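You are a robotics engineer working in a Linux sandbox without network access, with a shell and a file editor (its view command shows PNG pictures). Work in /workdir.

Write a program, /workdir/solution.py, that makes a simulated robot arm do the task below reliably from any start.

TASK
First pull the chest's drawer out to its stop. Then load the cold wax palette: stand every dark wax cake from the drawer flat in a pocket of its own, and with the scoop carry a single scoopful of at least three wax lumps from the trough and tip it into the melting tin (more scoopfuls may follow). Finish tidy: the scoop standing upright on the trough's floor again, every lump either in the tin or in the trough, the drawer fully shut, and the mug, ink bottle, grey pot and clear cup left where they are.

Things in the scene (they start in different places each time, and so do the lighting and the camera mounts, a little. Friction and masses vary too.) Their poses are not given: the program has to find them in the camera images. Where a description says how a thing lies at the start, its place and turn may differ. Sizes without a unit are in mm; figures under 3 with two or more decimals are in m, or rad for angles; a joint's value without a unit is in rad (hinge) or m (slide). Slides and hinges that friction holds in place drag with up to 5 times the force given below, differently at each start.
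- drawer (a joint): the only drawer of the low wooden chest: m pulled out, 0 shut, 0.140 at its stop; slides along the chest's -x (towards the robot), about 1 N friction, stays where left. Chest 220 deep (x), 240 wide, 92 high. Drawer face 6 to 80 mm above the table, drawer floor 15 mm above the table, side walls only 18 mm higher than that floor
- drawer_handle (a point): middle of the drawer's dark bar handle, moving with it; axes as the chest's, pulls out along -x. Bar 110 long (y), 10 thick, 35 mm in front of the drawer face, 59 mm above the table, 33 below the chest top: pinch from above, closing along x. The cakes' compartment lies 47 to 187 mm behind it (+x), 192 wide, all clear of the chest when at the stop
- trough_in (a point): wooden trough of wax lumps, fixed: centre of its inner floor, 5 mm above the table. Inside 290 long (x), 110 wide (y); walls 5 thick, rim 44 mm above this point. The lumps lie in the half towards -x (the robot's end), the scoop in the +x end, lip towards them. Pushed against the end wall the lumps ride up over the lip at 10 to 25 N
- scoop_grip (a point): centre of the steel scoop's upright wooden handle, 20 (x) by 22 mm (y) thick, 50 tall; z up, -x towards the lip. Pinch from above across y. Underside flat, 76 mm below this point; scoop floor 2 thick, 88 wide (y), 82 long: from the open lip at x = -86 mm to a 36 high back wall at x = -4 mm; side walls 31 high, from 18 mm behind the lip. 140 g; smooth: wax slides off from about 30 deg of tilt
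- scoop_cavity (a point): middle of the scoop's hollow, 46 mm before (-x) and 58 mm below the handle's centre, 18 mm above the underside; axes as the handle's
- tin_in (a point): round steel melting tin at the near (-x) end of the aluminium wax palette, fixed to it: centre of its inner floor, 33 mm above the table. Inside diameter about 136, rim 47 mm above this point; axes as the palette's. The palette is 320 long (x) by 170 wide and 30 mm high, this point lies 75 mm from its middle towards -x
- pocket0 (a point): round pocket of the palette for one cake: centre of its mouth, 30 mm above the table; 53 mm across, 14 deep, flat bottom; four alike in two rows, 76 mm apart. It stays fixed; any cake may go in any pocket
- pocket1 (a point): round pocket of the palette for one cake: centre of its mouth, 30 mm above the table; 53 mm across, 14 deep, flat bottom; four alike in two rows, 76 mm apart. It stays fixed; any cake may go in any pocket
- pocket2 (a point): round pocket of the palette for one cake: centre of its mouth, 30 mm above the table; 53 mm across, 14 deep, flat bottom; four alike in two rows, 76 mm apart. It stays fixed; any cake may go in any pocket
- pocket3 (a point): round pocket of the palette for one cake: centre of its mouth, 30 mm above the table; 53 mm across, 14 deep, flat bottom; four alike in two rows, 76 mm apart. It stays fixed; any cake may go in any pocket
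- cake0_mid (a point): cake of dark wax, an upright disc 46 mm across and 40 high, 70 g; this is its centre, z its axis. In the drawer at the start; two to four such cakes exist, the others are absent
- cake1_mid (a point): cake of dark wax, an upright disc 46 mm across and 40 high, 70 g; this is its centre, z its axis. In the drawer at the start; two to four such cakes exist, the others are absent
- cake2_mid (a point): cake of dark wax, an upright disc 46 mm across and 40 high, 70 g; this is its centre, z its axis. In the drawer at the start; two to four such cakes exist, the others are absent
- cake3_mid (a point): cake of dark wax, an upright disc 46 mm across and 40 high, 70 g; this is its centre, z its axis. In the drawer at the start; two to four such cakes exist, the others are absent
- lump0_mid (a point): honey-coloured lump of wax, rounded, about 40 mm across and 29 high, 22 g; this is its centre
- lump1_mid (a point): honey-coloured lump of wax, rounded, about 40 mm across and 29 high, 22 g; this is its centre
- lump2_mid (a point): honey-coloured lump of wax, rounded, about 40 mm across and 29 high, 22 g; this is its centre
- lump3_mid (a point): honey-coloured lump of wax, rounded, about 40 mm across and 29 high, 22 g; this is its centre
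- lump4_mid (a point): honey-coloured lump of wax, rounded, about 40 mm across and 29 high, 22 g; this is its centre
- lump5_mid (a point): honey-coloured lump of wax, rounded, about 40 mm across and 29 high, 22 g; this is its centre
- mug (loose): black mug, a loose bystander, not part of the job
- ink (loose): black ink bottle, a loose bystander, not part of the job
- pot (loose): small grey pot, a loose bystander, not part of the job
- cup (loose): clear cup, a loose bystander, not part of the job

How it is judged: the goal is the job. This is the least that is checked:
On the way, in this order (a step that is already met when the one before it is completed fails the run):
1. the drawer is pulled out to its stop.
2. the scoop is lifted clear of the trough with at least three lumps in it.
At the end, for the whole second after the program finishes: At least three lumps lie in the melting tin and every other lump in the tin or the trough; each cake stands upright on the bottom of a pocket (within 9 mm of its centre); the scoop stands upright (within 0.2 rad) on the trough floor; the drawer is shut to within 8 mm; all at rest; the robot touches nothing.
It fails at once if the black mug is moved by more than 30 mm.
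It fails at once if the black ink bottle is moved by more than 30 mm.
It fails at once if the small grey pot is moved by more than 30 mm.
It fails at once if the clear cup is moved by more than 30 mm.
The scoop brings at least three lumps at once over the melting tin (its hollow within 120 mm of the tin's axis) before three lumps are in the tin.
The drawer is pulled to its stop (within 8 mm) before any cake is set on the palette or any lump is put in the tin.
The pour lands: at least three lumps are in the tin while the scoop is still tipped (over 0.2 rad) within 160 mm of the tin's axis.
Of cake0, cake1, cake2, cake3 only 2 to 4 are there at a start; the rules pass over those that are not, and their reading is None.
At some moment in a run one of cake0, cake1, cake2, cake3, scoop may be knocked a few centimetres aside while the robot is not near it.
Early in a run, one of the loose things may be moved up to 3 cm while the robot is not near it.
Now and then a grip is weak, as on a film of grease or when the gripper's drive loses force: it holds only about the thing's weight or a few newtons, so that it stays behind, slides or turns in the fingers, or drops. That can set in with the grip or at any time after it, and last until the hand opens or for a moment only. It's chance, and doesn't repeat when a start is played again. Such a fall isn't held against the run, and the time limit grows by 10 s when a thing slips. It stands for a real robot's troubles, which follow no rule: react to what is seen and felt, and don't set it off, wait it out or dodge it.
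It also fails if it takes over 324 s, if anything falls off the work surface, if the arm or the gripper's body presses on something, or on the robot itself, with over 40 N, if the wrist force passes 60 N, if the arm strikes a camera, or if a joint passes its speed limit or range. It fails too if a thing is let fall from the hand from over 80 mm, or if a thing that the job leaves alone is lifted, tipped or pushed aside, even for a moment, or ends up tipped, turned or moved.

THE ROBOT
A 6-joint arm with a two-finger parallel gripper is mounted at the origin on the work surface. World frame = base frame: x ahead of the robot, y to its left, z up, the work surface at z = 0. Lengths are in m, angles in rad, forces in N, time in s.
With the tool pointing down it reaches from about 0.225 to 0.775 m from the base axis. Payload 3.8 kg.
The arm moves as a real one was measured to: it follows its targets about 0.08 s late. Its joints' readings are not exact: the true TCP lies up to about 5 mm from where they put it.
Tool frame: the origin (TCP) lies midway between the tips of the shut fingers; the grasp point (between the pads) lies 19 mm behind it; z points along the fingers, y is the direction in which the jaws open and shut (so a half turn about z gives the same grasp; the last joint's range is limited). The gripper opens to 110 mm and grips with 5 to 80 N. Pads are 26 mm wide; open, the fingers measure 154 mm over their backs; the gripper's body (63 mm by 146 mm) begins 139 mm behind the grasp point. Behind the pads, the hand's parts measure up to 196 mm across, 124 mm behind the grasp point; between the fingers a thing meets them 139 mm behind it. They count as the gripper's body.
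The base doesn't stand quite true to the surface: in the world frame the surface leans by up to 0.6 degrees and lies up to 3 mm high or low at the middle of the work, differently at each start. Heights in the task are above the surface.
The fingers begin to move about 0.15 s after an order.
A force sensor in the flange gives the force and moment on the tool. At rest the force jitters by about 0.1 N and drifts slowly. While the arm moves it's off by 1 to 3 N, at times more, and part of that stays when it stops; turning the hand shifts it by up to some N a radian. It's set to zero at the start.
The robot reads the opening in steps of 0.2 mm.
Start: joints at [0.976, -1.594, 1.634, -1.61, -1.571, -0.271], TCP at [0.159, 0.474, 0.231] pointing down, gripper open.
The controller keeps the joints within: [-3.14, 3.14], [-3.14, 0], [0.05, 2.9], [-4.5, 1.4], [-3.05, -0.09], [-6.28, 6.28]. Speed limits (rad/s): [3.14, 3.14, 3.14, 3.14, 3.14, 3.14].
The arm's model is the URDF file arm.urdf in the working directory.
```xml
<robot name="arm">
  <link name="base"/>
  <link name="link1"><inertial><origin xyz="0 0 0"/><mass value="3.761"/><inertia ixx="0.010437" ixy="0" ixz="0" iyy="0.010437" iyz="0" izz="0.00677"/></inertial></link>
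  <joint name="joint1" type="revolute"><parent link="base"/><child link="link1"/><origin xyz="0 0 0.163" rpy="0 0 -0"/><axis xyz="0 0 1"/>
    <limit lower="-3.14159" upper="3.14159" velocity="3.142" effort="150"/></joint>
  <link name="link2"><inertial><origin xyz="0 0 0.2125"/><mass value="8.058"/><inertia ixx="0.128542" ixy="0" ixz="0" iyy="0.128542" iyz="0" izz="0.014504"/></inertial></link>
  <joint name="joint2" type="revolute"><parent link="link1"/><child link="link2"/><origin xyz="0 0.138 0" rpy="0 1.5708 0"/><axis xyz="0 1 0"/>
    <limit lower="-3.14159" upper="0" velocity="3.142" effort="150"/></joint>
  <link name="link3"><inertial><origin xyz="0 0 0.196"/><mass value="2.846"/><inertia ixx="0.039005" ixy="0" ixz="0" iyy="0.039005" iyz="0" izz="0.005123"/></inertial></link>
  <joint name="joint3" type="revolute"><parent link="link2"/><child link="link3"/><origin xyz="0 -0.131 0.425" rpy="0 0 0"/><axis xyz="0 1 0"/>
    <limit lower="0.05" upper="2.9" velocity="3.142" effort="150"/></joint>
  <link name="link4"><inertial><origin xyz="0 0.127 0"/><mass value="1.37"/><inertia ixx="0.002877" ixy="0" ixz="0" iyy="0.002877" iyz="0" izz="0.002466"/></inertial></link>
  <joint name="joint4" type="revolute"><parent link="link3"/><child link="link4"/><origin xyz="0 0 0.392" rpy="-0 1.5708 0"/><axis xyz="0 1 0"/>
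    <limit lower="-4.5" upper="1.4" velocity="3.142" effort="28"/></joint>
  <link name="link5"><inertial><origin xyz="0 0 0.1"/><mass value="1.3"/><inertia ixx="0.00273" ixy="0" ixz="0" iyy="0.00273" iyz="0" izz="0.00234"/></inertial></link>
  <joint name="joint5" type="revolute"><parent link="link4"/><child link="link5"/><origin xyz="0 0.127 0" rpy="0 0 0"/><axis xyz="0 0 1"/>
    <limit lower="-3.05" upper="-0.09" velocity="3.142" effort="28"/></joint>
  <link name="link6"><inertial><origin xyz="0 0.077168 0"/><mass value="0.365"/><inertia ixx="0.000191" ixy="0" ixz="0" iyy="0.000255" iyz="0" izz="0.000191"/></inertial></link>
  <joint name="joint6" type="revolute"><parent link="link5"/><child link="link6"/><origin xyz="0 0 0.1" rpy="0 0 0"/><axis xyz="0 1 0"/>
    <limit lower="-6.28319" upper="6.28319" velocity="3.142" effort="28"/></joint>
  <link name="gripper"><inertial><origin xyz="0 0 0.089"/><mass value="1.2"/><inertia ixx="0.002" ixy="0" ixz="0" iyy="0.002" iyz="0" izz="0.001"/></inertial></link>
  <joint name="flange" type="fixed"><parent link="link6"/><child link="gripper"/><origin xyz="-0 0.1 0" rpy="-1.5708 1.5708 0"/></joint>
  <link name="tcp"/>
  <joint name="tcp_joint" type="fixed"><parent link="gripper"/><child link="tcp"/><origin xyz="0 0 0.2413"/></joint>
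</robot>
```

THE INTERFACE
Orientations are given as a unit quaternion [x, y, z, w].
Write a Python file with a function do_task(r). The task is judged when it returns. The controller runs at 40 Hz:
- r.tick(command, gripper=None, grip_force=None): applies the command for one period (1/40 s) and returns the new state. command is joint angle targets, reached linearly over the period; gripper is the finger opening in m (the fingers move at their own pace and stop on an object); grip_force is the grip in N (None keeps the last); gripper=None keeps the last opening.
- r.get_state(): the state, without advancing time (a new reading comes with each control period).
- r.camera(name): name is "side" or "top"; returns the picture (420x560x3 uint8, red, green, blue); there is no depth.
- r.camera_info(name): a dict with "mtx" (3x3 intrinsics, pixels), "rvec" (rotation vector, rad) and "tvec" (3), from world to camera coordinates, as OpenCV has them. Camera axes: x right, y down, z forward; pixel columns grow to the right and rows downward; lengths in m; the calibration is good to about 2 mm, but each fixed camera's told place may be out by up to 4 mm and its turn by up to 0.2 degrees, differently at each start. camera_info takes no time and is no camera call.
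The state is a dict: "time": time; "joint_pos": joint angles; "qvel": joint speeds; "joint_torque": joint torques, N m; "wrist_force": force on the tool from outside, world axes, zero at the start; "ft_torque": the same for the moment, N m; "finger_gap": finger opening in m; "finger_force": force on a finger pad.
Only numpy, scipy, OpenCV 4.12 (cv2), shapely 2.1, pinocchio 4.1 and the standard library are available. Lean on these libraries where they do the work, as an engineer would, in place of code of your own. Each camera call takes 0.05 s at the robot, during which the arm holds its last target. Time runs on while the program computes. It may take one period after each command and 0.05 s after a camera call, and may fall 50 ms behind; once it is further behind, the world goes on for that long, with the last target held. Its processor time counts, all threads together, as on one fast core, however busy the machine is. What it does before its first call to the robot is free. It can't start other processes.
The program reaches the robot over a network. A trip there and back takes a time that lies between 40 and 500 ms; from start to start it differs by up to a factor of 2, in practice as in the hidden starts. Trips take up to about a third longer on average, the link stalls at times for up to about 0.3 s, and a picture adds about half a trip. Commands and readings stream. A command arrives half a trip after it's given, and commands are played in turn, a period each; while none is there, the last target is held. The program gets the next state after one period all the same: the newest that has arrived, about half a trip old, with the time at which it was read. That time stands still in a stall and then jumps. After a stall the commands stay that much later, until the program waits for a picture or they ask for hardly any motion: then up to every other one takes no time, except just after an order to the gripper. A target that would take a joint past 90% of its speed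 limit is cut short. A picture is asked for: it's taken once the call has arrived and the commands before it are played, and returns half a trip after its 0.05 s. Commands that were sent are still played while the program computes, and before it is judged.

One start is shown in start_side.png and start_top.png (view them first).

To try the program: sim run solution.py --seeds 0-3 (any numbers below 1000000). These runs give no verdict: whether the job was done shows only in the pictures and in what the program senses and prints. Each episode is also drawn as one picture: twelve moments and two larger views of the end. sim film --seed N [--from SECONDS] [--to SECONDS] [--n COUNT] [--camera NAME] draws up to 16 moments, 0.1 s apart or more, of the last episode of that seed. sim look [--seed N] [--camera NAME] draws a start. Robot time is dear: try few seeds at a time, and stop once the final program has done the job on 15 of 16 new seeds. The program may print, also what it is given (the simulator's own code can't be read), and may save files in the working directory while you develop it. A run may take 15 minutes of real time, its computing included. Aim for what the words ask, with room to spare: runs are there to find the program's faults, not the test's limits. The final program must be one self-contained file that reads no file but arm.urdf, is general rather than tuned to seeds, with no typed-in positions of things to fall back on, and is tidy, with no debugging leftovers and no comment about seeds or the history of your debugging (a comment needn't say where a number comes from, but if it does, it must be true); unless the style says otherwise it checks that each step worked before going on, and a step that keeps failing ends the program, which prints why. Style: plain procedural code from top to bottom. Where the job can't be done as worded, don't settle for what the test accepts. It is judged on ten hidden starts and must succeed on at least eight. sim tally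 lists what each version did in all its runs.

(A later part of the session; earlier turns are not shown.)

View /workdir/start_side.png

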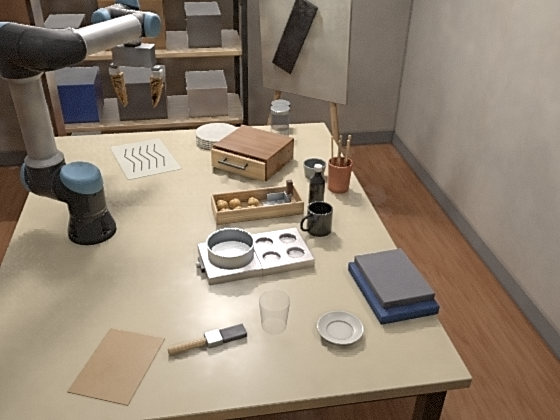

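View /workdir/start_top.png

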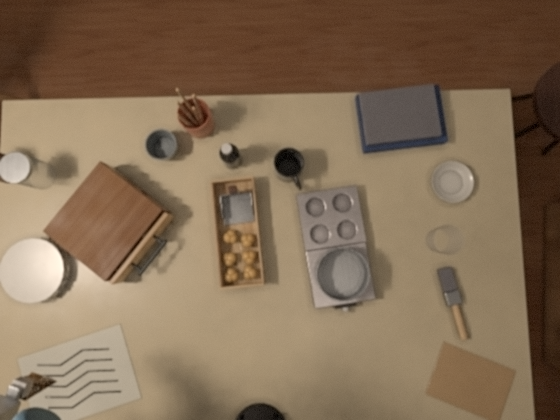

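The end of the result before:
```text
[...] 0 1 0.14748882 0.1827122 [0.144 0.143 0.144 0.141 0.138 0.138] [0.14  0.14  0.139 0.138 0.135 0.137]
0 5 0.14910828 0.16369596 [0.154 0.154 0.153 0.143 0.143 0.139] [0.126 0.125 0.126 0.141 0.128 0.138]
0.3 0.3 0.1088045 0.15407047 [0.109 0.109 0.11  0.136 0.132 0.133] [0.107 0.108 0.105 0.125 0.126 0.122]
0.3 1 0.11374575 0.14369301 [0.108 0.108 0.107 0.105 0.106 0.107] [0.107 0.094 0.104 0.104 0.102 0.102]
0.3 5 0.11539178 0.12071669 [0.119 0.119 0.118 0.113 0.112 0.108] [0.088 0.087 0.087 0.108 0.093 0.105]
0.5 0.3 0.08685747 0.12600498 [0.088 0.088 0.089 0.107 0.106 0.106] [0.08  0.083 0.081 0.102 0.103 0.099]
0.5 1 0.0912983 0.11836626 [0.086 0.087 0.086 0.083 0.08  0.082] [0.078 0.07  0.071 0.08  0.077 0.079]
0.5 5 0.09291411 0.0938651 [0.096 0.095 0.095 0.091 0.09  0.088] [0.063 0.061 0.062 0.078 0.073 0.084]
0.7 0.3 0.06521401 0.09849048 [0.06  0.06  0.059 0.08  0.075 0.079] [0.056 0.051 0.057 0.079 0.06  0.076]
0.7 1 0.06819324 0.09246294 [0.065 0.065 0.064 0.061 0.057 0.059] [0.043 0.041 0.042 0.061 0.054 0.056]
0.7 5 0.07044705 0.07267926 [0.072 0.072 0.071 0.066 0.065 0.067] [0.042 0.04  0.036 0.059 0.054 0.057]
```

```bash
cd /workdir; python3 - <<'E'
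s=open('dev/t4.py').read()
s=s[:s.index('for k in')]+'''
for k,lev,sig in [(k,l,s) for k,l in ((0,.11),(0,.13),(.5,.06),(.5,.075),(.7,.045),(.7,.055)) for s in (3,4)]:
    res=[]
    for v,tr,p in V:
        v['h']=v['light']*np.clip(((v['honey']-k*v['red'])/(v['light']+.3)-lev)/.03+.5,0,1)
        m=cv2.GaussianBlur(sample(v,'h',cells,0.03),(0,0),sig)
        m[m<ndimage.maximum_filter(m,9)]=0
        m[~((np.abs(to_local(tr,cells))<[.145,.055]).all(-1)|(np.linalg.norm(to_local(p,cells)-TIN,axis=-1)<.068))]=0
        pk=[]
        for _ in range(7):
            at=np.unravel_index(m.argmax(),m.shape); pk.append(m[at]); m[np.linalg.norm(cells-cells[at],axis=-1)<.022]=0
        res.append(pk[5:])
    res=np.array(res); print(k,lev,sig,res[:24,0].min().round(2),res[:24,1].max().round(2),res[24:,0],res[24:,1])
'''
open('dev/t4.py','w').write(s)
E
python3 dev/t4.py
```

```text
0 0.11 3 0.59 0.38 [0.848 0.811 0.837 0.525 0.513 0.504] [0.373 0.292 0.271 0.281 0.205 0.207]
0 0.11 4 0.56 0.3 [0.68  0.676 0.672 0.421 0.412 0.401] [0.294 0.235 0.219 0.231 0.158 0.162]
0 0.13 3 0.59 0.28 [0.651 0.649 0.644 0.474 0.452 0.454] [0.274 0.209 0.209 0.115 0.13  0.125]
0 0.13 4 0.55 0.22 [0.484 0.484 0.479 0.365 0.35  0.347] [0.205 0.16  0.159 0.077 0.092 0.088]
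0.5 0.06 3 0.59 0.32 [0.867 0.823 0.856 0.526 0.517 0.507] [0.205 0.162 0.163 0.171 0.148 0.147]
0.5 0.06 4 0.56 0.27 [0.706 0.695 0.697 0.42  0.416 0.404] [0.147 0.118 0.122 0.124 0.108 0.106]
0.5 0.075 3 0.59 0.26 [0.743 0.74  0.728 0.481 0.461 0.464] [0.1   0.125 0.118 0.067 0.091 0.095]
0.5 0.075 4 0.55 0.2 [0.566 0.567 0.554 0.371 0.356 0.356] [0.067 0.09  0.086 0.042 0.06  0.063]
0.7 0.045 3 0.59 0.3 [0.85  0.812 0.837 0.515 0.5   0.496] [0.023 0.073 0.073 0.094 0.107 0.11 ]
0.7 0.045 4 0.55 0.24 [0.682 0.677 0.672 0.406 0.397 0.391] [0.017 0.052 0.05  0.061 0.072 0.074]
0.7 0.055 3 0.59 0.24 [0.753 0.749 0.737 0.475 0.453 0.46 ] [0.003 0.032 0.038 0.045 0.067 0.07 ]
0.7 0.055 4 0.55 0.18 [0.576 0.576 0.563 0.365 0.348 0.351] [0.002 0.021 0.024 0.027 0.042 0.045]
```

```bash
cd /workdir; cat > solution.py <<'E'
"""Load the wax palette: open the drawer, stand the cakes in the pockets, scoop lumps into the tin, tidy up.

Everything is found in the top camera's picture. A few touches tie the camera's coordinates to the arm's, and
every approach to a surface is made by feel. Lengths are in m, angles in rad, forces in N.
"""
import cv2
import numpy as np
import pinocchio as pin
from scipy import ndimage, optimize
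from shapely import Point, affinity, box, unary_union

# ---------------------------------------------------------------- sizes, each in its thing's own axes
WORK_AREA = (0.17, 0.85, -0.62, 0.62)
CHEST_SIZE, CHEST_TOP = (0.220, 0.240), 0.092
BAR_SHUT_X, BAR_Z = -0.155, 0.059
DRAWER_TRAVEL, DRAWER_FLOOR, DRAWER_SIDE_TOP, DRAWER_FACE_TOP = 0.140, 0.015, 0.033, 0.080
DRAWER_INSIDE = (-0.248, -0.108, -0.096, 0.096)  # when pulled out
PALETTE_SIZE, PALETTE_TOP = (0.320, 0.170), 0.030
POCKETS, POCKET_FLOOR = np.array([[0.116, 0.038], [0.116, -0.038], [0.040, 0.038], [0.040, -0.038]]), 0.016
TIN, TIN_RADIUS, TIN_FLOOR, TIN_RIM = np.array([-0.075, 0.0]), 0.068, 0.033, 0.080
TROUGH_SIZE, TROUGH_WALL, TROUGH_FLOOR, TROUGH_RIM = (0.290, 0.110), 0.005, 0.005, 0.049
SCOOP_BODY, SCOOP_HANDLE = (-0.086, -0.004, -0.044, 0.044), (-0.010, 0.010, -0.011, 0.011)
SCOOP_WALL_TOP, SCOOP_HANDLE_TOP = 0.036, 0.101
CAKE_RADIUS, CAKE_HEIGHT = 0.023, 0.040
LUMP_RADIUS, LUMP_HEIGHT, LUMP_COUNT = 0.020, 0.029, 6
PAD_HALF_WIDTH, FINGER_TAPER = 0.013, 0.45  # a finger thickens from its tip at this slope
DOWN, UP = np.array([0.0, 0.0, -1.0]), np.array([0.0, 0.0, 1.0])


# ---------------------------------------------------------------- plane geometry; a frame is (x, y, yaw)
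def rot2(angle):
    return np.array([[np.cos(angle), -np.sin(angle)], [np.sin(angle), np.cos(angle)]])


def heading(angle):
    return np.array([np.cos(angle), np.sin(angle), 0.0])


def bearing(xy):
    return np.arctan2(xy[1], xy[0])


def nearest_turn(angle, near, period=np.pi):
    """The angle that equals `angle` up to `period` and lies closest to `near`."""
    return near + (angle - near + period / 2) % period - period / 2


def to_world(frame, xy):
    return np.asarray(xy) @ rot2(frame[2]).T + frame[:2]


def to_local(frame, xy):
    return (np.asarray(xy) - frame[:2]) @ rot2(frame[2])


def centred(size, margin=0.0):
    return -size[0] / 2 - margin, size[0] / 2 + margin, -size[1] / 2 - margin, size[1] / 2 + margin


def within(frame, bounds, xy):
    x, y = np.moveaxis(to_local(frame, xy), -1, 0)
    return (bounds[0] < x) & (x < bounds[1]) & (bounds[2] < y) & (y < bounds[3])


def placed_box(frame, bounds):
    shape = box(bounds[0], bounds[2], bounds[1], bounds[3])
    return affinity.translate(affinity.rotate(shape, frame[2], origin=(0, 0), use_radians=True), *frame[:2])


def grid(bounds, step):
    axes = np.arange(bounds[0], bounds[1] + step / 2, step), np.arange(bounds[2], bounds[3] + step / 2, step)
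    return np.stack(np.meshgrid(*axes, indexing="ij"), -1)


def ring(radius, count=36):
    angles = np.arange(count) * 2 * np.pi / count
    return radius * np.c_[np.cos(angles), np.sin(angles)]


def outline(bounds):
    """Points along a rectangle's sides, and their outward normals."""
    x0, x1, y0, y1 = bounds
    xs, ys = np.arange(x0 + 0.005, x1 - 0.004, 0.004), np.arange(y0 + 0.005, y1 - 0.004, 0.004)
    rows = [(x, y, 0, n) for y, n in ((y0, -1), (y1, 1)) for x in xs]
    rows += [(x, y, n, 0) for x, n in ((x0, -1), (x1, 1)) for y in ys]
    return np.array(rows)[:, :2], np.array(rows)[:, 2:]


def distance_to(points, xy):
    return min((np.linalg.norm(point - xy) for point in points), default=np.inf)


# ---------------------------------------------------------------- pictures
def project(view, xy, z):
    camera = view["projection"]
    h = np.asarray(xy) @ camera[:, :2].T + np.asarray(z)[..., None] * camera[:, 2] + camera[:, 3]
    return h[..., :2] / h[..., 2:]


def sample(view, channel, xy, z):
    uv = project(view, xy, z)
    return ndimage.map_coordinates(view[channel], [uv[..., 1], uv[..., 0]], order=1, mode="nearest")


def make_view(image, info):
    """A picture as colour channels relative to the table's colour, which takes out the lighting."""
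    rotation, shift = cv2.Rodrigues(np.asarray(info["rvec"], float))[0], np.ravel(info["tvec"])
    view = {"projection": np.asarray(info["mtx"]) @ np.c_[rotation, shift], "eye": -rotation.T @ shift}
    uv = project(view, grid(WORK_AREA, 0.02), 0.0).reshape(-1, 2).round().astype(int)
    uv = np.clip(uv, 0, [image.shape[1] - 1, image.shape[0] - 1])
    table = image[uv[:, 1], uv[:, 0]] + 1.0
    relative = image / np.median(table / table[:, 1:2], axis=0) / np.median(table[:, 1])
    r, g, b = cv2.split(relative.astype(np.float32))
    light, red, blue = (r + g + b) / 3, r - g, b - g
    honey = (-blue - 0.7 * red) / (light + 0.3)
    view.update(light=light, red=red, blue=blue, mauve=red + blue,
                wood=red / (light + 0.1), metal=blue / (light + 0.1),
                cake=np.minimum(red + blue, 2 * red) / (light + 0.1),
                lump=light * np.clip((honey - 0.035) / 0.03, 0, 1))
    return view


def take_view(r):
    return make_view(np.mean([r.camera("top") for _ in range(2)], axis=0), r.camera_info("top"))


def find_box(mask, cells, size):
    """The frame, and a score up to 1, of the rectangle that best covers a patch of a mask over `cells`."""
    step = cells[1, 0, 0] - cells[0, 0, 0]
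    reach = (int(np.hypot(*size) / 2 / step) + 4) * step
    offsets = grid((-reach, reach, -reach, reach), step)
    best, frame = -1.0, None
    for yaw in np.arange(-np.pi / 2, np.pi / 2, 0.06):
        beyond = (np.abs(offsets @ rot2(yaw)) - np.array(size) / 2).max(-1)
        inside, around = beyond < 0, (beyond > 0.004) & (beyond < 0.02)
        kernel = (inside / inside.sum() - around / around.sum()).astype(np.float32)
        score = cv2.filter2D(mask.astype(np.float32), -1, kernel, borderType=cv2.BORDER_CONSTANT)
        at = np.unravel_index(score.argmax(), score.shape)
        if score[at] > best:
            best, frame = score[at], np.r_[cells[at], yaw]
    return frame, best


def find_blobs(values, cells, blur, level, spacing):
    """The places, strongest first, of a blurred map's peaks above `level`."""
    step = cells[1, 0, 0] - cells[0, 0, 0]
    smooth = cv2.GaussianBlur(values.astype(np.float32), (0, 0), blur / step, borderType=cv2.BORDER_CONSTANT)
    peaks = (smooth > level) & (smooth == cv2.dilate(smooth, np.ones((9, 9), np.uint8)))
    places = []
    for xy in cells[peaks][np.argsort(-smooth[peaks])]:
        if distance_to(places, xy) > spacing:
            places.append(xy)
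    return places


def fit_edges(view, frame, edges):
    """Refine a frame so that each (channel, points, normals, z, weight) edge falls most steeply outwards."""
    def cost(change, reach):
        total = 0.0
        for channel, points, normals, z, weight in edges:
            pair = to_world(frame + change * [1, 1, 10], [points - reach * normals, points + reach * normals])
            inner, outer = sample(view, channel, pair, z)
            total += weight * np.mean(outer - inner)
        return total

    change = np.zeros(3)
    for reach in (0.006, 0.0025):
        simplex = change + np.vstack([np.zeros(3), np.eye(3) * reach / 2])
        change = optimize.minimize(cost, change, args=(reach,), method="Nelder-Mead",
                                   options={"initial_simplex": simplex, "xatol": 5e-5, "fatol": 1.0}).x
    return frame + change * [1, 1, 10]


# ---------------------------------------------------------------- finding the things
def find_bar(view, chest):
    """How far the drawer is out, and how clearly its dark steel bar shows there."""
    cells = grid((BAR_SHUT_X - DRAWER_TRAVEL - 0.02, BAR_SHUT_X + 0.02, -0.052, 0.052), 0.0005)[:, ::8]
    xy = to_world(chest, cells)
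    steel = 3 * sample(view, "metal", xy, BAR_Z) - np.log(sample(view, "light", xy, BAR_Z) + 0.05)
    profile = ndimage.gaussian_filter1d(steel.mean(1), 3)
    ridge = profile[16:-16] - (profile[:-32] + profile[32:]) / 2
    ridge[sample(view, "wood", xy, BAR_Z).mean(1)[16:-16] > 0.12] = 0
    return BAR_SHUT_X - cells[16 + ridge.argmax(), 0, 0], ridge.max()


def find_chest(view):
    cells = grid(WORK_AREA, 0.005)
    rough, score = find_box(sample(view, "wood", cells, CHEST_TOP) > 0.07, cells, (max(CHEST_SIZE),) * 2)
    if score < 0.5:
        raise RuntimeError("the chest is not in view")
    points, normals = outline(centred(CHEST_SIZE))
    not_front = normals[:, 0] >= 0
    edges = [("red", points[not_front], normals[not_front], CHEST_TOP, 1.0)]
    fits = [fit_edges(view, np.r_[rough[:2] + 0.008 * heading(yaw)[:2], yaw], edges)
            for yaw in rough[2] + np.arange(-1, 3) * np.pi / 2 if heading(yaw)[:2] @ rough[:2] > 0]
    return max(fits, key=lambda frame: find_bar(view, frame)[1])


def find_palette(view):
    cells = grid(WORK_AREA, 0.005)
    rough, score = find_box(sample(view, "metal", cells, PALETTE_TOP) > 0.08, cells, PALETTE_SIZE)
    if score < 0.6:
        raise RuntimeError("the palette is not in view")
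    return fit_edges(view, rough, [("blue", *outline(centred(PALETTE_SIZE)), PALETTE_TOP, 1.0)])


def find_trough(view, chest):
    cells = grid(WORK_AREA, 0.005)
    mask = (sample(view, "wood", cells, TROUGH_RIM) > 0.07) & ~within(chest, centred(CHEST_SIZE, 0.045), cells)
    rough, score = find_box(mask, cells, np.array(TROUGH_SIZE) + 2 * TROUGH_WALL)
    if score < 0.4:
        raise RuntimeError("the trough is not in view")
    points, normals = outline(centred(TROUGH_SIZE, TROUGH_WALL))
    faces_camera = ((to_local(rough, view["eye"][:2]) - points) * normals).sum(1) > 0
    silhouette = ("wood", points, normals, np.where(faces_camera, 0.0, TROUGH_RIM), 2.0)
    return fit_edges(view, rough, [silhouette, ("light", *outline(centred(TROUGH_SIZE)), TROUGH_RIM, -1.0)])


def off_chest_top(view, chest, cells, z):
    """Which cells at height z the camera sees clear of the chest's top."""
    eye = view["eye"]
    on_top_plane = eye[:2] + (cells - eye[:2]) * (eye[2] - CHEST_TOP) / (eye[2] - z)
    return ~within(chest, centred(CHEST_SIZE, 0.004), on_top_plane)


def find_scoop(view, scene):
    """The frame of the upright scoop's handle: a dark brown spot with a steel tray, empty or not, before it."""
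    cells, top = grid(WORK_AREA, 0.003), TROUGH_FLOOR + SCOOP_HANDLE_TOP
    brown = ndimage.uniform_filter(np.minimum(sample(view, "cake", cells, top), 0.12), 5)
    likely = (brown > 0.04) & off_chest_top(view, scene["chest"], cells, top)
    likely &= ~within(scene["palette"], centred(PALETTE_SIZE, 0.005), cells)
    spots, best, rough = cells[likely][:, None], 0.4, None
    tray, around = grid(np.add(SCOOP_BODY, [0.004, -0.002, 0.004, -0.004]), 0.019).reshape(-1, 2), outline(
        np.add(SCOOP_BODY, [-0.012, 0.012, -0.012, 0.012]))[0][::4]
    for yaw in scene["trough"][2] + np.arange(-np.pi, np.pi, np.pi / 24):
        inside, outside = (spots + points @ rot2(yaw).T for points in (tray, around))
        filled = np.maximum(sample(view, "metal", inside, 0.025) > 0.03, 0.7 * (sample(view, "lump", inside, 0.025) > 0.3))
        score = filled.mean(1) - (sample(view, "metal", outside, 0.025) > 0.03).mean(1) + 4 * (brown[likely] - 0.12)
        if score.size and score.max() > best:
            best, rough = score.max(), np.r_[spots[score.argmax(), 0], yaw]
    if rough is None:
        raise RuntimeError("the scoop is not to be seen standing upright")
    points, normals = outline(SCOOP_BODY)
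    heights = TROUGH_FLOOR + np.where(points[:, 0] > SCOOP_BODY[0] + 0.018, SCOOP_WALL_TOP - 0.002, 0.002)
    return fit_edges(view, rough, [("metal", points, normals, heights, 1.0), ("cake", *outline(SCOOP_HANDLE), top, 0.7)])


def find_cakes(view, scene):
    """Rough places of the cakes anywhere on the table."""
    cells, z = grid(WORK_AREA, 0.002), DRAWER_FLOOR + CAKE_HEIGHT
    mask = (sample(view, "cake", cells, z) > 0.07) & off_chest_top(view, scene["chest"], cells, z)
    return [xy for xy in find_blobs(mask, cells, 0.012, 0.55, 0.035) if distance_to(scene["lookalikes"], xy) > 0.03]


def find_lumps(view, scene):
    cells, z = grid(WORK_AREA, 0.002), 0.03
    mask = sample(view, "lump", cells, z) * off_chest_top(view, scene["chest"], cells, z)
    return [xy for xy in find_blobs(mask, cells, 0.006, 0.35, 0.022) if distance_to(scene["lookalikes"], xy) > 0.03]


def in_trough(scene, xy):
    return within(scene["trough"], centred(TROUGH_SIZE, 0.003), xy)


def in_tin(scene, xy):
    return np.linalg.norm(to_local(scene["palette"], xy) - TIN) < TIN_RADIUS + 0.003


def in_drawer(scene, xy):
    return within(scene["chest"], DRAWER_INSIDE, xy)


def survey(view):
    """The fixed things, and the places of whatever else has the colour of wax before any is loose."""
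    chest = find_chest(view)
    scene = {"chest": chest, "palette": find_palette(view), "trough": find_trough(view, chest), "lookalikes": []}
    scene["lookalikes"] = [xy for xy in find_cakes(view, scene) + find_lumps(view, scene)
                           if not in_trough(scene, xy) and not in_drawer(scene, xy)]
    return scene


def floor_under(scene, xy):
    if in_tin(scene, xy):
        return TIN_FLOOR
    if distance_to(POCKETS, to_local(scene["palette"], xy)) < 0.007:
        return POCKET_FLOOR
    if within(scene["palette"], centred(PALETTE_SIZE), xy):
        return PALETTE_TOP
    if in_trough(scene, xy):
        return TROUGH_FLOOR
    return DRAWER_FLOOR if in_drawer(scene, xy) else 0.0


def fit_cake(view, scene, xy):
    """The centre of an upright cake's top, fitted in the channel that sets it off from what it stands on."""
    channel = "red" if within(scene["palette"], centred(PALETTE_SIZE), xy) else "mauve"
    edge = (channel, ring(CAKE_RADIUS - 0.001), ring(1.0), floor_under(scene, xy) + CAKE_HEIGHT, 1.0)
    return fit_edges(view, np.r_[xy, 0], [edge])[:2]


# ---------------------------------------------------------------- the arm
# A pose is (x, y, z, yaw, pitch) of the TCP. The jaws close across the yaw direction; a positive pitch leans
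# the hand's body towards it.
DT = 1 / 40
MODEL = pin.buildModelFromUrdf("arm.urdf")
DATA, TCP = MODEL.createData(), MODEL.getFrameId("tcp")
TRAVEL_Z = 0.17
PARK = np.array([0.255, 0.0, 0.29, 0.0, 0.0])  # out of the top camera's way
FAST, GENTLE, CREEP = 0.30, 0.10, 0.011
arm = {}


def hand_axes(pose):
    return pin.rpy.rpyToMatrix(0.0, pose[4], pose[3])


def forward(q):
    pin.framesForwardKinematics(MODEL, DATA, q)
    return DATA.oMf[TCP].translation.copy(), DATA.oMf[TCP].rotation * [-1, 1, -1]


def inverse(pose, q):
    axes = hand_axes(pose)
    for _ in range(20):
        point, rotation = forward(q)
        error = np.r_[pose[:3] - point, pin.log3(axes @ rotation.T)]
        if np.abs(error).max() < 1e-6:
            if np.all(q > MODEL.lowerPositionLimit + 0.03) and np.all(q < MODEL.upperPositionLimit - 0.03):
                return q
            break
        q = q + np.linalg.solve(pin.computeFrameJacobian(MODEL, DATA, q, TCP, pin.LOCAL_WORLD_ALIGNED), error)
    raise RuntimeError(f"the arm cannot reach {np.round(pose, 3)}")


def start_arm(r):
    state = r.get_state()
    q = np.array(state["joint_pos"])
    point, axes = forward(q)
    arm.update(q=q, pose=np.r_[point, bearing(axes[:, 0]), 0.0], state=state, touches=[])


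def tick(r, q=None, **gripper):
    if q is not None:
        arm["q"] = q
    arm["state"] = r.tick(arm["q"], **gripper)
    return arm["state"]


def step_to(r, point):
    arm["pose"] = np.r_[point, arm["pose"][3:]]
    return tick(r, inverse(arm["pose"], arm["q"]))


def lag():
    """How far the target is ahead of the newest reading of the TCP."""
    return arm["pose"][:3] - forward(np.array(arm["state"]["joint_pos"]))[0]


def settle(r, ticks=1):
    """Wait until the readings have caught up with the commands; returns the wrist force averaged over `ticks`."""
    still = set()
    for _ in range(80):
        state = tick(r)
        still = still | {state["time"]} if np.abs(state["qvel"]).max() < 0.008 else set()
        if len(still) > (2 if np.linalg.norm(lag()) < 0.0005 else 10):
            break
    return np.mean([tick(r)["wrist_force"] for _ in range(ticks)], axis=0)


def move(r, goal, speed=FAST, pivot=(0, 0, 0), turn_rate=1.2):
    """Move smoothly to a pose; the point `pivot` (hand axes, from the TCP) goes in a straight line."""
    start, goal = arm["pose"], np.array(goal, float)
    first, last = (np.r_[pose[:3] + hand_axes(pose) @ pivot, pose[3:]] for pose in (start, goal))
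    distance, turn = np.linalg.norm(goal[:3] - start[:3]), np.abs(goal[3:] - start[3:]).max()
    knots = np.linspace(0, 1, int(max(distance / 0.01, turn / 0.03)) + 2)
    path = [arm["q"]]
    for share in knots[1:]:
        pose = first + share * (last - first)
        pose[:3] -= hand_axes(pose) @ pivot
        path.append(inverse(pose, path[-1]))
    path = np.array(path)
    joint_travel = np.abs(np.diff(path, axis=0)).max() * (len(knots) - 1)
    duration = max(distance / speed, 0.8 * np.sqrt(distance / speed), turn / turn_rate, joint_travel / 1.2, 0.1)
    for u in np.linspace(0, 1, int(duration / DT) + 2)[1:]:
        share = u ** 3 * (10 - 15 * u + 6 * u * u)
        tick(r, np.array([np.interp(share, knots, joint) for joint in path.T]))
    arm["pose"] = goal


def move_by(r, offset, speed=GENTLE):
    move(r, arm["pose"] + np.r_[offset, 0, 0], speed)


def rise(r, z=TRAVEL_Z, speed=FAST):
    if arm["pose"][2] < z:
        move_by(r, (z - arm["pose"][2]) * UP, speed)


def go_over(r, point, yaw, pitch=0.0, speed=FAST):
    """Go to a point by way of the travel height."""
    rise(r, speed=speed)
    move(r, [*point[:2], max(point[2], TRAVEL_Z), yaw, pitch], speed)
    if point[2] < TRAVEL_Z:
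        move(r, [*point, yaw, pitch], speed)


def look(r):
    rise(r)
    move(r, PARK)
    return take_view(r)


def feel(r, direction, distance, threshold=4.0):
    """Creep along a direction. On contact, back off to where it began and return that point; else return None.

    The target never runs far ahead of the newest reading, which bounds the force when the link stalls.
    """
    start, zero, gone = arm["pose"][:3].copy(), settle(r, 5), 0.0
    for _ in range(int((3 * distance / CREEP + 3) / DT)):
        if gone >= distance and np.linalg.norm(settle(r, 2) - zero) < threshold:
            return None
        if lag() @ direction < 0.0022:
            gone = min(gone + CREEP * DT, distance)
        if np.linalg.norm(step_to(r, start + gone * direction)["wrist_force"] - zero) > threshold:
            break
    contact = arm["pose"][:3] - (lag() @ direction + 0.0003) * direction
    for point in np.linspace(arm["pose"][:3], contact, 4)[1:]:
        step_to(r, point)
    return contact


def slide(r, direction, distance, speed, limit, zero, press=0.0):
    """Push along a level direction, yielding across it and pressing down with `press`; True if it was stopped.

    Under load the hand does not yield upwards, so that a thing in the fingers cannot roll over its front edge.
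    """
    start, gone, aside, seen = arm["pose"][:3].copy(), 0.0, np.zeros(3), arm["state"]["time"]
    for _ in range(int((3 * abs(distance) / speed + 3) / DT)):
        force = arm["state"]["wrist_force"] - zero
        against = -force @ direction
        if np.linalg.norm(force) > limit:
            break
        if gone >= distance:
            return False
        if arm["state"]["time"] > seen:
            seen, across = arm["state"]["time"], force + against * direction + press * DOWN
            if against > 6:
                across[2] = min(across[2], 0)
            aside += np.clip(across * 1.2e-4, -0.003, 0.003) * DT
        if lag() @ direction < 0.22 * speed + 0.0005 + max(against, 0) / 5000:
            gone += speed * DT
        step_to(r, start + gone * direction + aside)
    for point in np.linspace(arm["pose"][:3], arm["pose"][:3] - (lag() @ direction) * direction, 5)[1:]:
        step_to(r, point)
    return True


def set_jaws(r, opening, force=None):
    """Move the fingers gently and wait until they stand still."""
    begin = arm["state"]["finger_gap"]
    for target in np.linspace(begin, opening, int(abs(opening - begin) / 0.06 / DT) + 2)[1:]:
        tick(r, gripper=target, grip_force=force)
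    gaps = {}
    for _ in range(80):
        state = tick(r)
        gaps[state["time"]] = state["finger_gap"]
        if abs(state["finger_gap"] - opening) < 0.0012 or len(gaps) > 14 and np.ptp(list(gaps.values())[-5:]) < 0.0003:
            break


def holding(narrowest, widest, force=0.0):
    """Whether the fingers are shut on something of this width, with at least half of `force`."""
    return narrowest < arm["state"]["finger_gap"] < widest and arm["state"]["finger_force"] >= force / 2


# ---------------------------------------------------------------- from camera to arm coordinates
# The offset between where the camera sees a point and where the arm feels it is fitted to the touches made so
# far, as a constant plus a small slope over the table.
def offset_terms(point):
    place = np.array([1.0, point[0] - 0.5, point[1]])
    spreads = [[0.006, 0.003, 0.003], [0.006, 0.003, 0.003], [0.006, 0.007, 0.007]]
    return np.array([np.kron(axis, place * spread) for axis, spread in zip(np.eye(3), spreads)])


def note_touch(seen, felt, direction):
    arm["touches"].append(np.r_[direction @ offset_terms(seen), direction @ (felt - seen)])


def to_arm(xy, z):
    point, touches = np.r_[xy, z], np.reshape(arm["touches"], (-1, 10))
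    rows, offsets = touches[:, :9], touches[:, 9]
    return point + offset_terms(point) @ np.linalg.solve(rows.T @ rows + 0.0005 ** 2 * np.eye(9), rows.T @ offsets)


def touch_level(r, xy, z, yaw):
    """Measure the height of a level face with the shut fingers."""
    tick(r, gripper=0.0, grip_force=40)
    go_over(r, to_arm(xy, z + 0.014), yaw)
    contact = feel(r, DOWN, 0.028)
    if contact is None:
        raise RuntimeError("felt nothing where the camera shows a surface")
    note_touch(np.r_[xy, z], contact, UP)


def calibrate(r, scene):
    """Touch the chest's top, then a pocket's floor and its wall on four sides."""
    chest, palette = scene["chest"], scene["palette"]
    touch_level(r, to_world(chest, [-0.08, 0]), CHEST_TOP, nearest_turn(chest[2] + np.pi / 2, 0.0))
    xy = to_world(palette, POCKETS[2])
    touch_level(r, xy, POCKET_FLOOR, palette[2])
    centre = to_arm(xy, PALETTE_TOP - 0.008)
    for direction, free in ((heading(palette[2]), 0.016), (heading(palette[2] + np.pi / 2), 0.028)):
        move(r, [*centre, palette[2], 0])
        walls = []
        for side, run_up in ((1, free / 2 - 0.007), (-1, free)):
            move_by(r, side * run_up * direction)
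            walls.append(feel(r, side * direction, 0.028))
            if walls[-1] is None:
                raise RuntimeError("could not feel the pocket's wall")
        centre = np.mean(walls, axis=0)
        note_touch(np.r_[xy, centre[2]], centre, direction)
    move(r, [*centre, palette[2], 0])


# ---------------------------------------------------------------- the drawer
def bar_place(chest, opening, along=0.0):
    return to_world(chest, [BAR_SHUT_X - opening, along])


def pull_drawer(r, scene, opening):
    """Pinch the bar, away from the tin if that is close, and pull; returns where the bar stopped, or None."""
    chest, tin = scene["chest"], to_world(scene["palette"], TIN)
    outward = -heading(chest[2])
    near_tin = np.linalg.norm(tin - bar_place(chest, DRAWER_TRAVEL)) < TIN_RADIUS + 0.04
    along = -0.022 * np.sign(to_local(chest, tin)[1]) if near_tin else 0.0
    tick(r, gripper=0.026)
    go_over(r, to_arm(bar_place(chest, opening, along), BAR_Z + 0.009), nearest_turn(chest[2] + np.pi / 2, 0.0))
    feel(r, DOWN, 0.016, 8.0)
    zero, bar = settle(r, 5), None
    set_jaws(r, 0.0, 25)
    if holding(0.005, 0.016) and (slide(r, outward, DRAWER_TRAVEL - opening - 0.014, 0.045, 20, zero)
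                                  or slide(r, outward, 0.028, CREEP, 14, zero)):
        settle(r)
        bar = arm["pose"][:3] - lag()
    set_jaws(r, 0.018)
    move_by(r, 0.03 * UP)
    return bar


def open_drawer(r, scene, view):
    chest = scene["chest"]
    for _ in range(4):
        bar = pull_drawer(r, scene, find_bar(view, chest)[0])
        view = look(r)
        opening = find_bar(view, chest)[0]
        if bar is not None and opening > DRAWER_TRAVEL - 0.006:
            seen = bar_place(chest, opening)
            if abs((bar - to_arm(seen, BAR_Z)) @ heading(chest[2])) < 0.005:
                note_touch(np.r_[seen, BAR_Z], bar, heading(chest[2]))
            return view
        print(f"the drawer is {opening * 1000:.0f} mm out and not surely at its stop")
    raise RuntimeError("the drawer does not come out to its stop")


def shut_drawer(r, scene, view):
    """Push on the top of the drawer's face with the edge of the shut fingers, behind and above the bar."""
    chest = scene["chest"]
    inward = heading(chest[2])
    for _ in range(3):
        opening = find_bar(view, chest)[0]
        tick(r, gripper=0.0, grip_force=40)
        go_over(r, to_arm(bar_place(chest, opening - 0.012), DRAWER_FACE_TOP + 0.006), chest[2])
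        feel(r, DOWN, 0.016)
        zero = settle(r, 5)
        stopped = slide(r, inward, opening - 0.004, 0.045, 20, zero) or slide(r, inward, 0.03, CREEP, 14, zero)
        move_by(r, -0.008 * inward)
        view = look(r)
        if stopped and find_bar(view, chest)[0] < 0.006:
            return view
        print("the drawer is not shut yet")
    raise RuntimeError("the drawer does not shut")


# ---------------------------------------------------------------- picking with the fingers
PICK_OPENING, PICK_FORCE = 0.062, 15


def obstacles(view, scene, xy):
    """Outlines and heights of what a finger could meet around the piece of wax at xy."""
    chest, trough, front = scene["chest"], scene["trough"], DRAWER_INSIDE[0]
    tin = Point(to_world(scene["palette"], TIN))
    trough_walls = placed_box(trough, centred(TROUGH_SIZE, TROUGH_WALL)) - placed_box(trough, centred(TROUGH_SIZE))
    shapes = [(placed_box(chest, centred(CHEST_SIZE)), CHEST_TOP),
              (placed_box(chest, (front - 0.012, front, -0.12, 0.12)), DRAWER_FACE_TOP),
              (placed_box(chest, (front - 0.052, front, -0.055, 0.055)), BAR_Z + 0.005),
              (placed_box(chest, DRAWER_INSIDE).exterior.buffer(0.003), DRAWER_SIDE_TOP),
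              (placed_box(scene["palette"], centred(PALETTE_SIZE)), PALETTE_TOP),
              (tin.buffer(TIN_RADIUS + 0.003) - tin.buffer(TIN_RADIUS), TIN_RIM),
              (trough_walls, TROUGH_RIM)]
    for places, radius, height in ((find_cakes(view, scene), CAKE_RADIUS, CAKE_HEIGHT),
                                   (find_lumps(view, scene), LUMP_RADIUS, LUMP_HEIGHT)):
        shapes += [(Point(other).buffer(radius), floor_under(scene, other) + height)
                   for other in places if 0.02 < np.linalg.norm(other - xy) < 0.12]
    cells = grid((xy[0] - 0.1, xy[0] + 0.1, xy[1] - 0.1, xy[1] + 0.1), 0.008)
    grey = (sample(view, "metal", cells, 0.05) > 0.06) | (sample(view, "light", cells, 0.05) < 0.2)
    grey &= ~within(scene["palette"], centred(PALETTE_SIZE, 0.015), cells) & ~in_drawer(scene, cells)
    grey &= np.linalg.norm(cells - xy, axis=-1) > CAKE_RADIUS + 0.008
    return shapes + [(Point(cell).buffer(0.005, 2), 0.10) for cell in cells[grey]]


def finger_room(shapes, xy, yaw, tip_z):
    """The least gap between the open fingers and the obstacles; an overlap counts as negative."""
    room = 0.010
    for shape, top in shapes:
        if top > tip_z and shape.distance(Point(xy)) < 0.09:
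            inner, outer = PICK_OPENING / 2, PICK_OPENING / 2 + FINGER_TAPER * (top - tip_z)
            fingers = unary_union([placed_box(np.r_[xy, yaw], (-PAD_HALF_WIDTH, PAD_HALF_WIDTH, *across))
                                   for across in ((inner, outer), (-outer, -inner))])
            room = min(room, fingers.distance(shape) - fingers.intersection(shape).area / (2 * PAD_HALF_WIDTH))
    return room


def roomiest_yaw(shapes, xy, tip_z, usual):
    """The room and the yaw of the best grasp at xy; the `usual` yaw where that is roomy enough."""
    turns = np.arange(-np.pi / 2, np.pi / 2, np.pi / 12)
    room, yaw = max((finger_room(shapes, xy, usual + turn, tip_z) - 0.001 * abs(turn), usual + turn) for turn in turns)
    return room, nearest_turn(yaw, bearing(xy))


def pick(r, xy, top, tip_z, yaw, widths):
    """Lower the open fingers beside a piece of wax, pinch it and lift it; True if it is firmly held."""
    tick(r, gripper=PICK_OPENING)
    go_over(r, to_arm(xy, top + 0.005), yaw)
    feel(r, DOWN, top + 0.005 - tip_z)
    if arm["pose"][2] < to_arm(xy, top - 0.010)[2]:
        set_jaws(r, widths[0] - 0.012, PICK_FORCE)
        if holding(*widths, PICK_FORCE):
            move_by(r, 0.03 * UP)
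            settle(r)
            if holding(*widths, PICK_FORCE):
                return True
            feel(r, DOWN, 0.03)
    print("no firm grip")
    let_go(r)
    return False


def let_go(r):
    set_jaws(r, PICK_OPENING - 0.004)
    move_by(r, 0.03 * UP)


# ---------------------------------------------------------------- the cakes
CAKE_TIP_Z = 0.020  # of the finger tips above a held cake's bottom
CAKE_WIDTHS = (0.041, 0.049)


def seat_cake(r, palette, pocket):
    """Lower the held cake into a pocket, trying spots around its centre if it lands on the rim; True if it is in.

    The pocket's floor is known by its height or, if the cake has slid in the fingers, by its depth below the rim.
    The jaws go diagonally, which keeps the fingers over the palette and clear of the tin and the other cakes.
    """
    yaw = nearest_turn(palette[2] + np.sign(pocket[1]) * np.pi / 4, np.clip(arm["pose"][3], -1, 1))
    floor = to_arm(to_world(palette, pocket), POCKET_FLOOR + CAKE_TIP_Z)
    go_over(r, floor + 0.04 * UP, yaw)
    move_by(r, 0.021 * DOWN, 0.03)
    landings = []
    for offset in [np.zeros(2), *ring(0.0045, 6)[[0, 3, 1, 4, 2, 5]] @ rot2(yaw).T]:
        if not holding(*CAKE_WIDTHS):
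            return False
        move(r, np.r_[floor[:2] + offset, arm["pose"][2:]], GENTLE)
        feel(r, DOWN, arm["pose"][2] - floor[2] + 0.005)
        landings.append(arm["pose"][:3].copy())
        lowest, highest = min(landings, key=lambda point: point[2]), max(point[2] for point in landings)
        if arm["pose"][2] < max(floor[2] + 0.006, highest - 0.009):
            return holding(*CAKE_WIDTHS)
        rise(r, max(highest, lowest[2] + PALETTE_TOP - POCKET_FLOOR) + 0.003, GENTLE)
        if lowest[2] < highest - 0.009:
            move(r, np.r_[lowest[:2], arm["pose"][2:]], GENTLE)
            feel(r, DOWN, 0.025)
            return holding(*CAKE_WIDTHS)
    return False


def take_cake(r, scene, view, places):
    """Pick up the cake with the most room around it; returns the pose in which it was gripped, or None."""
    options = []
    for xy in places:
        xy = fit_cake(view, scene, xy)
        floor = floor_under(scene, xy)
        options.append((*roomiest_yaw(obstacles(view, scene, xy), xy, floor + CAKE_TIP_Z, scene["chest"][2]), floor, xy))
    _, yaw, floor, xy = max(options, key=lambda option: option[0])
    if pick(r, xy, floor + CAKE_HEIGHT, floor + CAKE_TIP_Z, yaw, CAKE_WIDTHS):
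        return np.r_[to_arm(xy, floor + CAKE_TIP_Z), yaw]
    return None


def loose_cakes(view, scene):
    """The cakes that are not where one was felt to go into a pocket; forgets pockets that no longer hold theirs."""
    cakes = [(xy, to_local(scene["palette"], fit_cake(view, scene, xy))) for xy in find_cakes(view, scene)]
    scene["filled"] = [i for i in scene["filled"] if distance_to([spot for _, spot in cakes], POCKETS[i]) < 0.008]
    loose = [xy for xy, spot in cakes if distance_to(POCKETS[scene["filled"]], spot) >= 0.008]
    return loose if len(scene["filled"]) < scene["cake_count"] else [xy for xy in loose if in_drawer(scene, xy)]


def load_cakes(r, scene, view):
    for _ in range(12):
        loose = loose_cakes(view, scene)
        if not loose:
            if len(scene["filled"]) < scene["cake_count"]:
                raise RuntimeError("a cake is lost from view")
            return view
        gripped = take_cake(r, scene, view, loose)
        if gripped is not None:
            others = [to_local(scene["palette"], xy) for xy in loose if np.linalg.norm(xy - gripped[:2]) > 0.02]
            index = max((i for i in range(len(POCKETS)) if i not in scene["filled"]),
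                        key=lambda i: min(distance_to(others, POCKETS[i]), 0.07))
            if seat_cake(r, scene["palette"], POCKETS[index]):
                scene["filled"].append(index)
            elif holding(*CAKE_WIDTHS):
                print("the cake does not go in; putting it back to grip it anew")
                go_over(r, gripped[:3] + 0.025 * UP, gripped[3])
                feel(r, DOWN, 0.03)
            else:
                print("the cake slipped out of the fingers")
            let_go(r)
        view = look(r)
    raise RuntimeError("the cakes do not get into their pockets")


# ---------------------------------------------------------------- the scoop and the lumps
SCOOP_TIP_Z = 0.054  # of the finger tips above the held scoop's underside
SCOOP_WIDTHS, SCOOP_FORCE = (0.016, 0.026), 75
LIP, HEEL = np.array([SCOOP_BODY[0], 0, -SCOOP_TIP_Z]), np.array([SCOOP_BODY[1], 0, -SCOOP_TIP_Z])
SCOOP_REST_X = 0.112  # of its handle along the trough
LUMP_WIDTHS = (0.020, 0.046)


def move_part(r, part, point, yaw, pitch, speed=GENTLE, turn_rate=0.6):
    """Move the held scoop so that its lip or heel goes straight to a point."""
    pose = np.r_[point, yaw, pitch]
    pose[:3] -= hand_axes(pose) @ part
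    move(r, pose, speed, part, turn_rate)


def along_trough(scene, x, z):
    return to_arm(to_world(scene["trough"], [x, 0]), z)


def grasp_scoop(r, scene, scoop):
    floor = floor_under(scene, to_world(scoop, [-0.04, 0]))
    tick(r, gripper=0.056)
    go_over(r, to_arm(scoop[:2], floor + SCOOP_HANDLE_TOP + 0.006), nearest_turn(scoop[2], 0.0, 2 * np.pi))
    if feel(r, DOWN, SCOOP_HANDLE_TOP + 0.006 - SCOOP_TIP_Z) is None:
        set_jaws(r, 0.004, SCOOP_FORCE)
        if holding(*SCOOP_WIDTHS, SCOOP_FORCE):
            return True
    print("no firm grip on the scoop")
    release_scoop(r)
    return False


def release_scoop(r):
    set_jaws(r, 0.05)
    move_by(r, 0.06 * UP)


def fill_scoop(r, scene, gap):
    """Run the held scoop along the trough's floor until its lip is `gap` from the end wall; True if still held."""
    yaw, ahead = scene["trough"][2], -heading(scene["trough"][2])
    move_by(r, 0.004 * UP)
    x = min(to_local(scene["trough"], arm["pose"][:2])[0], SCOOP_REST_X + 0.01)
    move(r, [*along_trough(scene, x, TROUGH_FLOOR + SCOOP_TIP_Z + 0.005), yaw, 0], GENTLE)
    zero = settle(r, 5)
    feel(r, DOWN, 0.012, 3.0)
    settle(r)
    end = along_trough(scene, -TROUGH_SIZE[0] / 2 + gap - LIP[0], 0.0)
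    slide(r, ahead, (end - arm["pose"][:3]) @ ahead - 0.10, 0.03, 12, zero, press=2.5)
    for sideways in (0.004, -0.008, 0.008, -0.008, 0.004):
        if not slide(r, ahead, (end - arm["pose"][:3]) @ ahead, 0.013, 30, zero, press=2.5):
            break
        print("the lumps jam; easing off")
        move_by(r, -0.008 * ahead + sideways * heading(yaw + np.pi / 2))
        settle(r)
    move_by(r, -0.003 * ahead)
    settle(r)
    return holding(*SCOOP_WIDTHS, SCOOP_FORCE)


def lift_scoop(r, scene):
    """Tip the scoop back, lift it over the trough and turn it clear of the forearm; returns the lumps seen in it."""
    yaw, pitch = scene["trough"][2], 0.55
    move_part(r, HEEL, arm["pose"][:3] + hand_axes(arm["pose"]) @ HEEL + 0.005 * UP, yaw, pitch, turn_rate=0.4)
    move_part(r, HEEL, along_trough(scene, -0.02, TROUGH_RIM + 0.035), yaw, pitch)
    middle = (LIP + HEEL) / 2
    move_part(r, middle, arm["pose"][:3] + hand_axes(arm["pose"]) @ middle, yaw - 0.6, pitch)
    settle(r)
    cells = grid(np.add(SCOOP_BODY, [-0.02, 0.006, -0.006, 0.006]), 0.002)
    points = np.dstack([cells, np.full(cells.shape[:2], LUMP_HEIGHT * 0.7 - SCOOP_TIP_Z)])
    points = points @ hand_axes(arm["pose"]).T + 2 * arm["pose"][:3] - to_arm(arm["pose"][:2], arm["pose"][2])
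    lumps = find_blobs(sample(take_view(r), "lump", points[..., :2], points[..., 2]), cells, 0.006, 0.35, 0.022)
    return sum(xy[0] > LIP[0] for xy in lumps) if holding(*SCOOP_WIDTHS, SCOOP_FORCE) else 0


def pour(r, scene):
    """Carry the scoop to the tin and tip it there, across the arm's reach so that the wrist has room."""
    tin = to_world(scene["palette"], TIN)
    yaw = bearing(tin) + 1.2 * np.sign(bearing(scene["trough"]) - bearing(tin))
    spot = tin + 0.016 * heading(yaw)[:2]
    move(r, np.r_[arm["pose"][:2], TRAVEL_Z, arm["pose"][3], 0.35], GENTLE, turn_rate=0.6)
    move_part(r, LIP, to_arm(spot, TIN_RIM + 0.06), yaw, 0.35, 0.15, 0.8)
    move_part(r, LIP, to_arm(spot, TIN_RIM + 0.014), yaw, -0.3)
    move_part(r, LIP, to_arm(spot, TIN_RIM + 0.010), yaw, -0.95, turn_rate=0.3)
    for _ in range(int(0.8 / DT)):
        tick(r)
    move_part(r, LIP, to_arm(spot, TIN_RIM + 0.05), yaw, -0.95)
    move_part(r, LIP, to_arm(spot, TIN_RIM + 0.06), yaw, 0.0, turn_rate=0.9)


def stand_scoop(r, scene, x):
    """Set the scoop down in the trough; True if it was felt to land flat on the floor."""
    landed = False
    if holding(*SCOOP_WIDTHS):
        floor = along_trough(scene, x, TROUGH_FLOOR + SCOOP_TIP_Z)
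        go_over(r, floor + 0.06 * UP, scene["trough"][2], speed=0.2)
        contact = feel(r, DOWN, 0.068)
        landed = contact is not None and contact[2] < floor[2] + 0.005
    release_scoop(r)
    return landed


def scoop_once(r, scene, scoop, gap):
    """Take one scoopful to the tin and put the scoop back; True if it was felt to land flat on the floor."""
    if not grasp_scoop(r, scene, scoop):
        return True
    if not fill_scoop(r, scene, gap):
        print("the grip on the scoop gave way")
        release_scoop(r)
        return True
    count = lift_scoop(r, scene)
    print(f"{count} lumps in the scoop")
    if count >= 3:
        pour(r, scene)
    return stand_scoop(r, scene, SCOOP_REST_X)


def clearest_spot(scene, lumps, xs, reach):
    """The first of the places along the trough that is `reach` clear of lumps, or else the clearest."""
    return max(xs, key=lambda x: min(distance_to(lumps, to_world(scene["trough"], [x, 0])), reach))


def return_lump(r, scene, view, xy, scoop):
    """Put a spilt lump back in the trough, before the scoop's lip."""
    floor = floor_under(scene, xy)
    tip_z = max(floor, PALETTE_TOP if floor == POCKET_FLOOR else 0) + 0.003
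    _, yaw = roomiest_yaw(obstacles(view, scene, xy), xy, tip_z, 0.0)
    if pick(r, xy, floor + LUMP_HEIGHT, tip_z, yaw, LUMP_WIDTHS):
        lip_x = to_local(scene["trough"], scoop[:2])[0] + LIP[0]
        x = clearest_spot(scene, find_lumps(view, scene), np.arange(-0.12, max(lip_x - 0.02, -0.11), 0.01), 0.045)
        go_over(r, along_trough(scene, x, TROUGH_RIM + 0.005), scene["trough"][2])
        feel(r, DOWN, TROUGH_RIM - TROUGH_FLOOR - 0.003)
        let_go(r)


def load_tin(r, scene, view):
    """Scoop until three lumps are in the tin, with the scoop standing in the trough and no lump lying about."""
    standing, tries = True, 0
    for _ in range(14):
        lumps, scoop = find_lumps(view, scene), find_scoop(view, scene)
        spilt = [xy for xy in lumps if not in_tin(scene, xy) and not in_trough(scene, xy)]
        melting = sum(in_tin(scene, xy) for xy in lumps)
        aligned = abs(nearest_turn(scoop[2] - scene["trough"][2], 0.0, 2 * np.pi)) < 0.4
        if not (standing and aligned and in_trough(scene, to_world(scoop, [-0.04, 0]))):
            print("standing the scoop in the trough anew")
            if grasp_scoop(r, scene, scoop):
                x = clearest_spot(scene, lumps, np.arange(SCOOP_REST_X - 0.045, -0.09, -0.01), 0.065) + 0.045
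                standing = stand_scoop(r, scene, x)
        elif spilt and len(lumps) - len(spilt) < LUMP_COUNT:
            print("a lump lies about; putting it back")
            return_lump(r, scene, view, spilt[0], scoop)
        elif melting < 3:
            standing = scoop_once(r, scene, scoop, 0.024 if tries + melting == 0 else 0.010)
            tries += 1
        else:
            print(f"{melting} lumps in the tin, {len(lumps) - len(spilt) - melting} in the trough")
            return view
        view = look(r)
    raise RuntimeError("the lumps and the scoop do not get to their places")


# ---------------------------------------------------------------- the job
def do_task(r):
    try:
        start_arm(r)
        view = take_view(r)
        scene = survey(view)
        calibrate(r, scene)
        view = open_drawer(r, scene, view)
        scene.update(filled=[], cake_count=sum(in_drawer(scene, xy) for xy in find_cakes(view, scene)))
        print(f"the drawer is open and holds {scene['cake_count']} cakes")
        if scene["cake_count"] < 2:
            raise RuntimeError("fewer than two cakes are to be seen in the drawer")
        view = load_cakes(r, scene, view)
        view = load_tin(r, scene, view)
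        view = load_cakes(r, scene, view)
        view = shut_drawer(r, scene, view)
        # A last look over everything, in case a thing was knocked meanwhile.
        view = load_cakes(r, scene, view)
        load_tin(r, scene, view)
        print(f"done: {len(scene['filled'])} cakes in pockets, the scoop in the trough, the drawer shut")
    except RuntimeError as problem:
        print(f"stopped: {problem}")
E
cat > dev/t5.py <<'E'
import sys,time;sys.path.insert(0,'dev');sys.path.insert(0,'.')
from lib import load,L
import p1
from solution import *
np.set_printoptions(precision=4,suppress=True,linewidth=200)
for i in range(24):
    d=load(i); im=np.mean(d['top'],0); t=time.time(); v=make_view(im,d['top_info']); sc=survey(v); t1=time.time(); s=find_scoop(v,sc); t2=time.time()
    l=find_lumps(v,sc); t3=time.time()
    s0=p1.find_scoop(p1.make_view(im,d['top_info']),sc['trough'])
    print(i,s-s0,len(l),len(find_cakes(v,sc)),len(sc['lookalikes']),np.array([t1-t,t2-t1,t3-t2]))
for s in (4,5):
    d=L(s); V=[make_view(np.mean([d['ims'][2*j][2],d['ims'][2*j+1][2]],0),d['top']) for j in range(len(d['ims'])//2) if d['ims'][2*j][0]=='top' and abs(d['ims'][2*j][3][1])<1e-3 or j==0]
    sc=survey(V[0])
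    for v in V:
        c=find_cakes(v,sc); t=time.time(); 
        if c: roomiest_yaw(obstacles(v,sc,c[0]),c[0],.035,0)
        print(s,len(c),len(find_lumps(v,sc)),round(time.time()-t,2),[np.round(1000*distance_to(POCKETS,to_local(sc['palette'],fit_cake(v,sc,x))),1).item() for x in c])
E
python3 dev/t5.py
```

```text
0 [-0.0013  0.0003 -0.0019] 6 4 1 [0.4085 0.6344 0.0162]
1 [-0.001   0.0006  0.0036] 6 0 1 [0.3912 0.176  0.0164]
2 [-0.0025  0.0021  0.0217] 6 0 1 [0.3988 0.2006 0.0183]
3 [-0.001   0.0018  0.0116] 6 1 1 [0.3954 0.3009 0.0166]
4 [-0.0008  0.0005  0.0008] 6 1 1 [0.3871 0.3587 0.0161]
5 [-0.0063 -0.0026 -0.0585] 6 0 1 [0.3848 0.2815 0.0151]
6 [-0.0016 -0.0015 -0.021 ] 6 1 1 [0.3828 0.416  0.0154]
7 [-0.0013 -0.0012 -0.0477] 6 1 1 [0.3868 0.3288 0.0158]
8 [-0.0072  0.0018  0.0285] 6 1 1 [0.3984 0.5016 0.0169]
9 [-0.0029 -0.0001 -0.0101] 6 3 1 [0.3996 0.4874 0.0154]
10 [-0.0002  0.0002 -0.0054] 6 0 1 [0.4145 0.2918 0.0173]
11 [-0.003  -0.0002  0.0057] 6 1 1 [0.3927 0.4999 0.0165]
12 [0.0001 0.0009 0.0016] 6 0 1 [0.3912 0.3711 0.0177]
13 [-0.002   0.0026  0.0313] 6 0 1 [0.3895 0.1896 0.0172]
14 [-0.0015 -0.0009 -0.0182] 6 0 1 [0.4144 0.2192 0.0173]
15 [ 0.0009 -0.0014 -0.0264] 6 0 1 [0.4028 0.2265 0.021 ]
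16 [-0.0057  0.0026  0.058 ] 6 0 1 [0.3916 0.2137 0.0162]
17 [-0.0034 -0.001  -0.0107] 6 0 1 [0.3912 0.2893 0.0175]
18 [-0.0034 -0.0007 -0.0015] 6 0 1 [0.3805 0.1955 0.0171]
19 [-0.0055  0.0007  0.0272] 6 1 1 [0.3833 0.4334 0.0163]
20 [-0.0018  0.0004  0.014 ] 6 0 1 [0.3976 0.3583 0.0159]
21 [-0.0002 -0.0008 -0.013 ] 6 0 1 [0.3843 0.3398 0.0161]
22 [-0.0031  0.0002  0.0004] 6 0 1 [0.3875 0.2157 0.0161]
23 [-0.0012  0.0009  0.0012] 6 0 1 [0.3865 0.1667 0.0169]
4 1 6 0.18 [155.8]
4 4 8 0.06 [261.8, 213.5, 234.9, 190.4]
4 4 8 0.05 [3.8, 260.6, 214.0, 189.0]
4 4 10 0.06 [3.9, 3.6, 210.5, 189.7]
4 4 11 0.06 [4.8, 3.7, 4.0, 189.1]
4 3 11 0.06 [5.2, 3.7, 3.8]
4 4 10 0.06 [5.3, 3.8, 3.8, 147.8]
4 4 6 0.06 [4.2, 4.0, 3.8, 144.0]
5 0 6 0.02 []
5 5 6 0.08 [636.2, 583.1, 608.4, 521.2, 351.8]
5 5 6 0.08 [636.1, 583.0, 525.8, 0.8, 349.8]
5 4 6 0.08 [636.3, 583.0, 0.9, 1.0]
5 5 6 0.08 [636.3, 1.1, 1.1, 1.0, 347.1]
5 4 6 0.06 [0.8, 1.1, 0.7, 0.9]
5 4 6 0.06 [0.8, 1.5, 1.0, 2.3]
5 5 6 0.05 [1.3, 0.3, 0.5, 6.2, 351.9]
5 5 6 0.06 [1.0, 0.7, 1.3, 0.7, 378.1]
```

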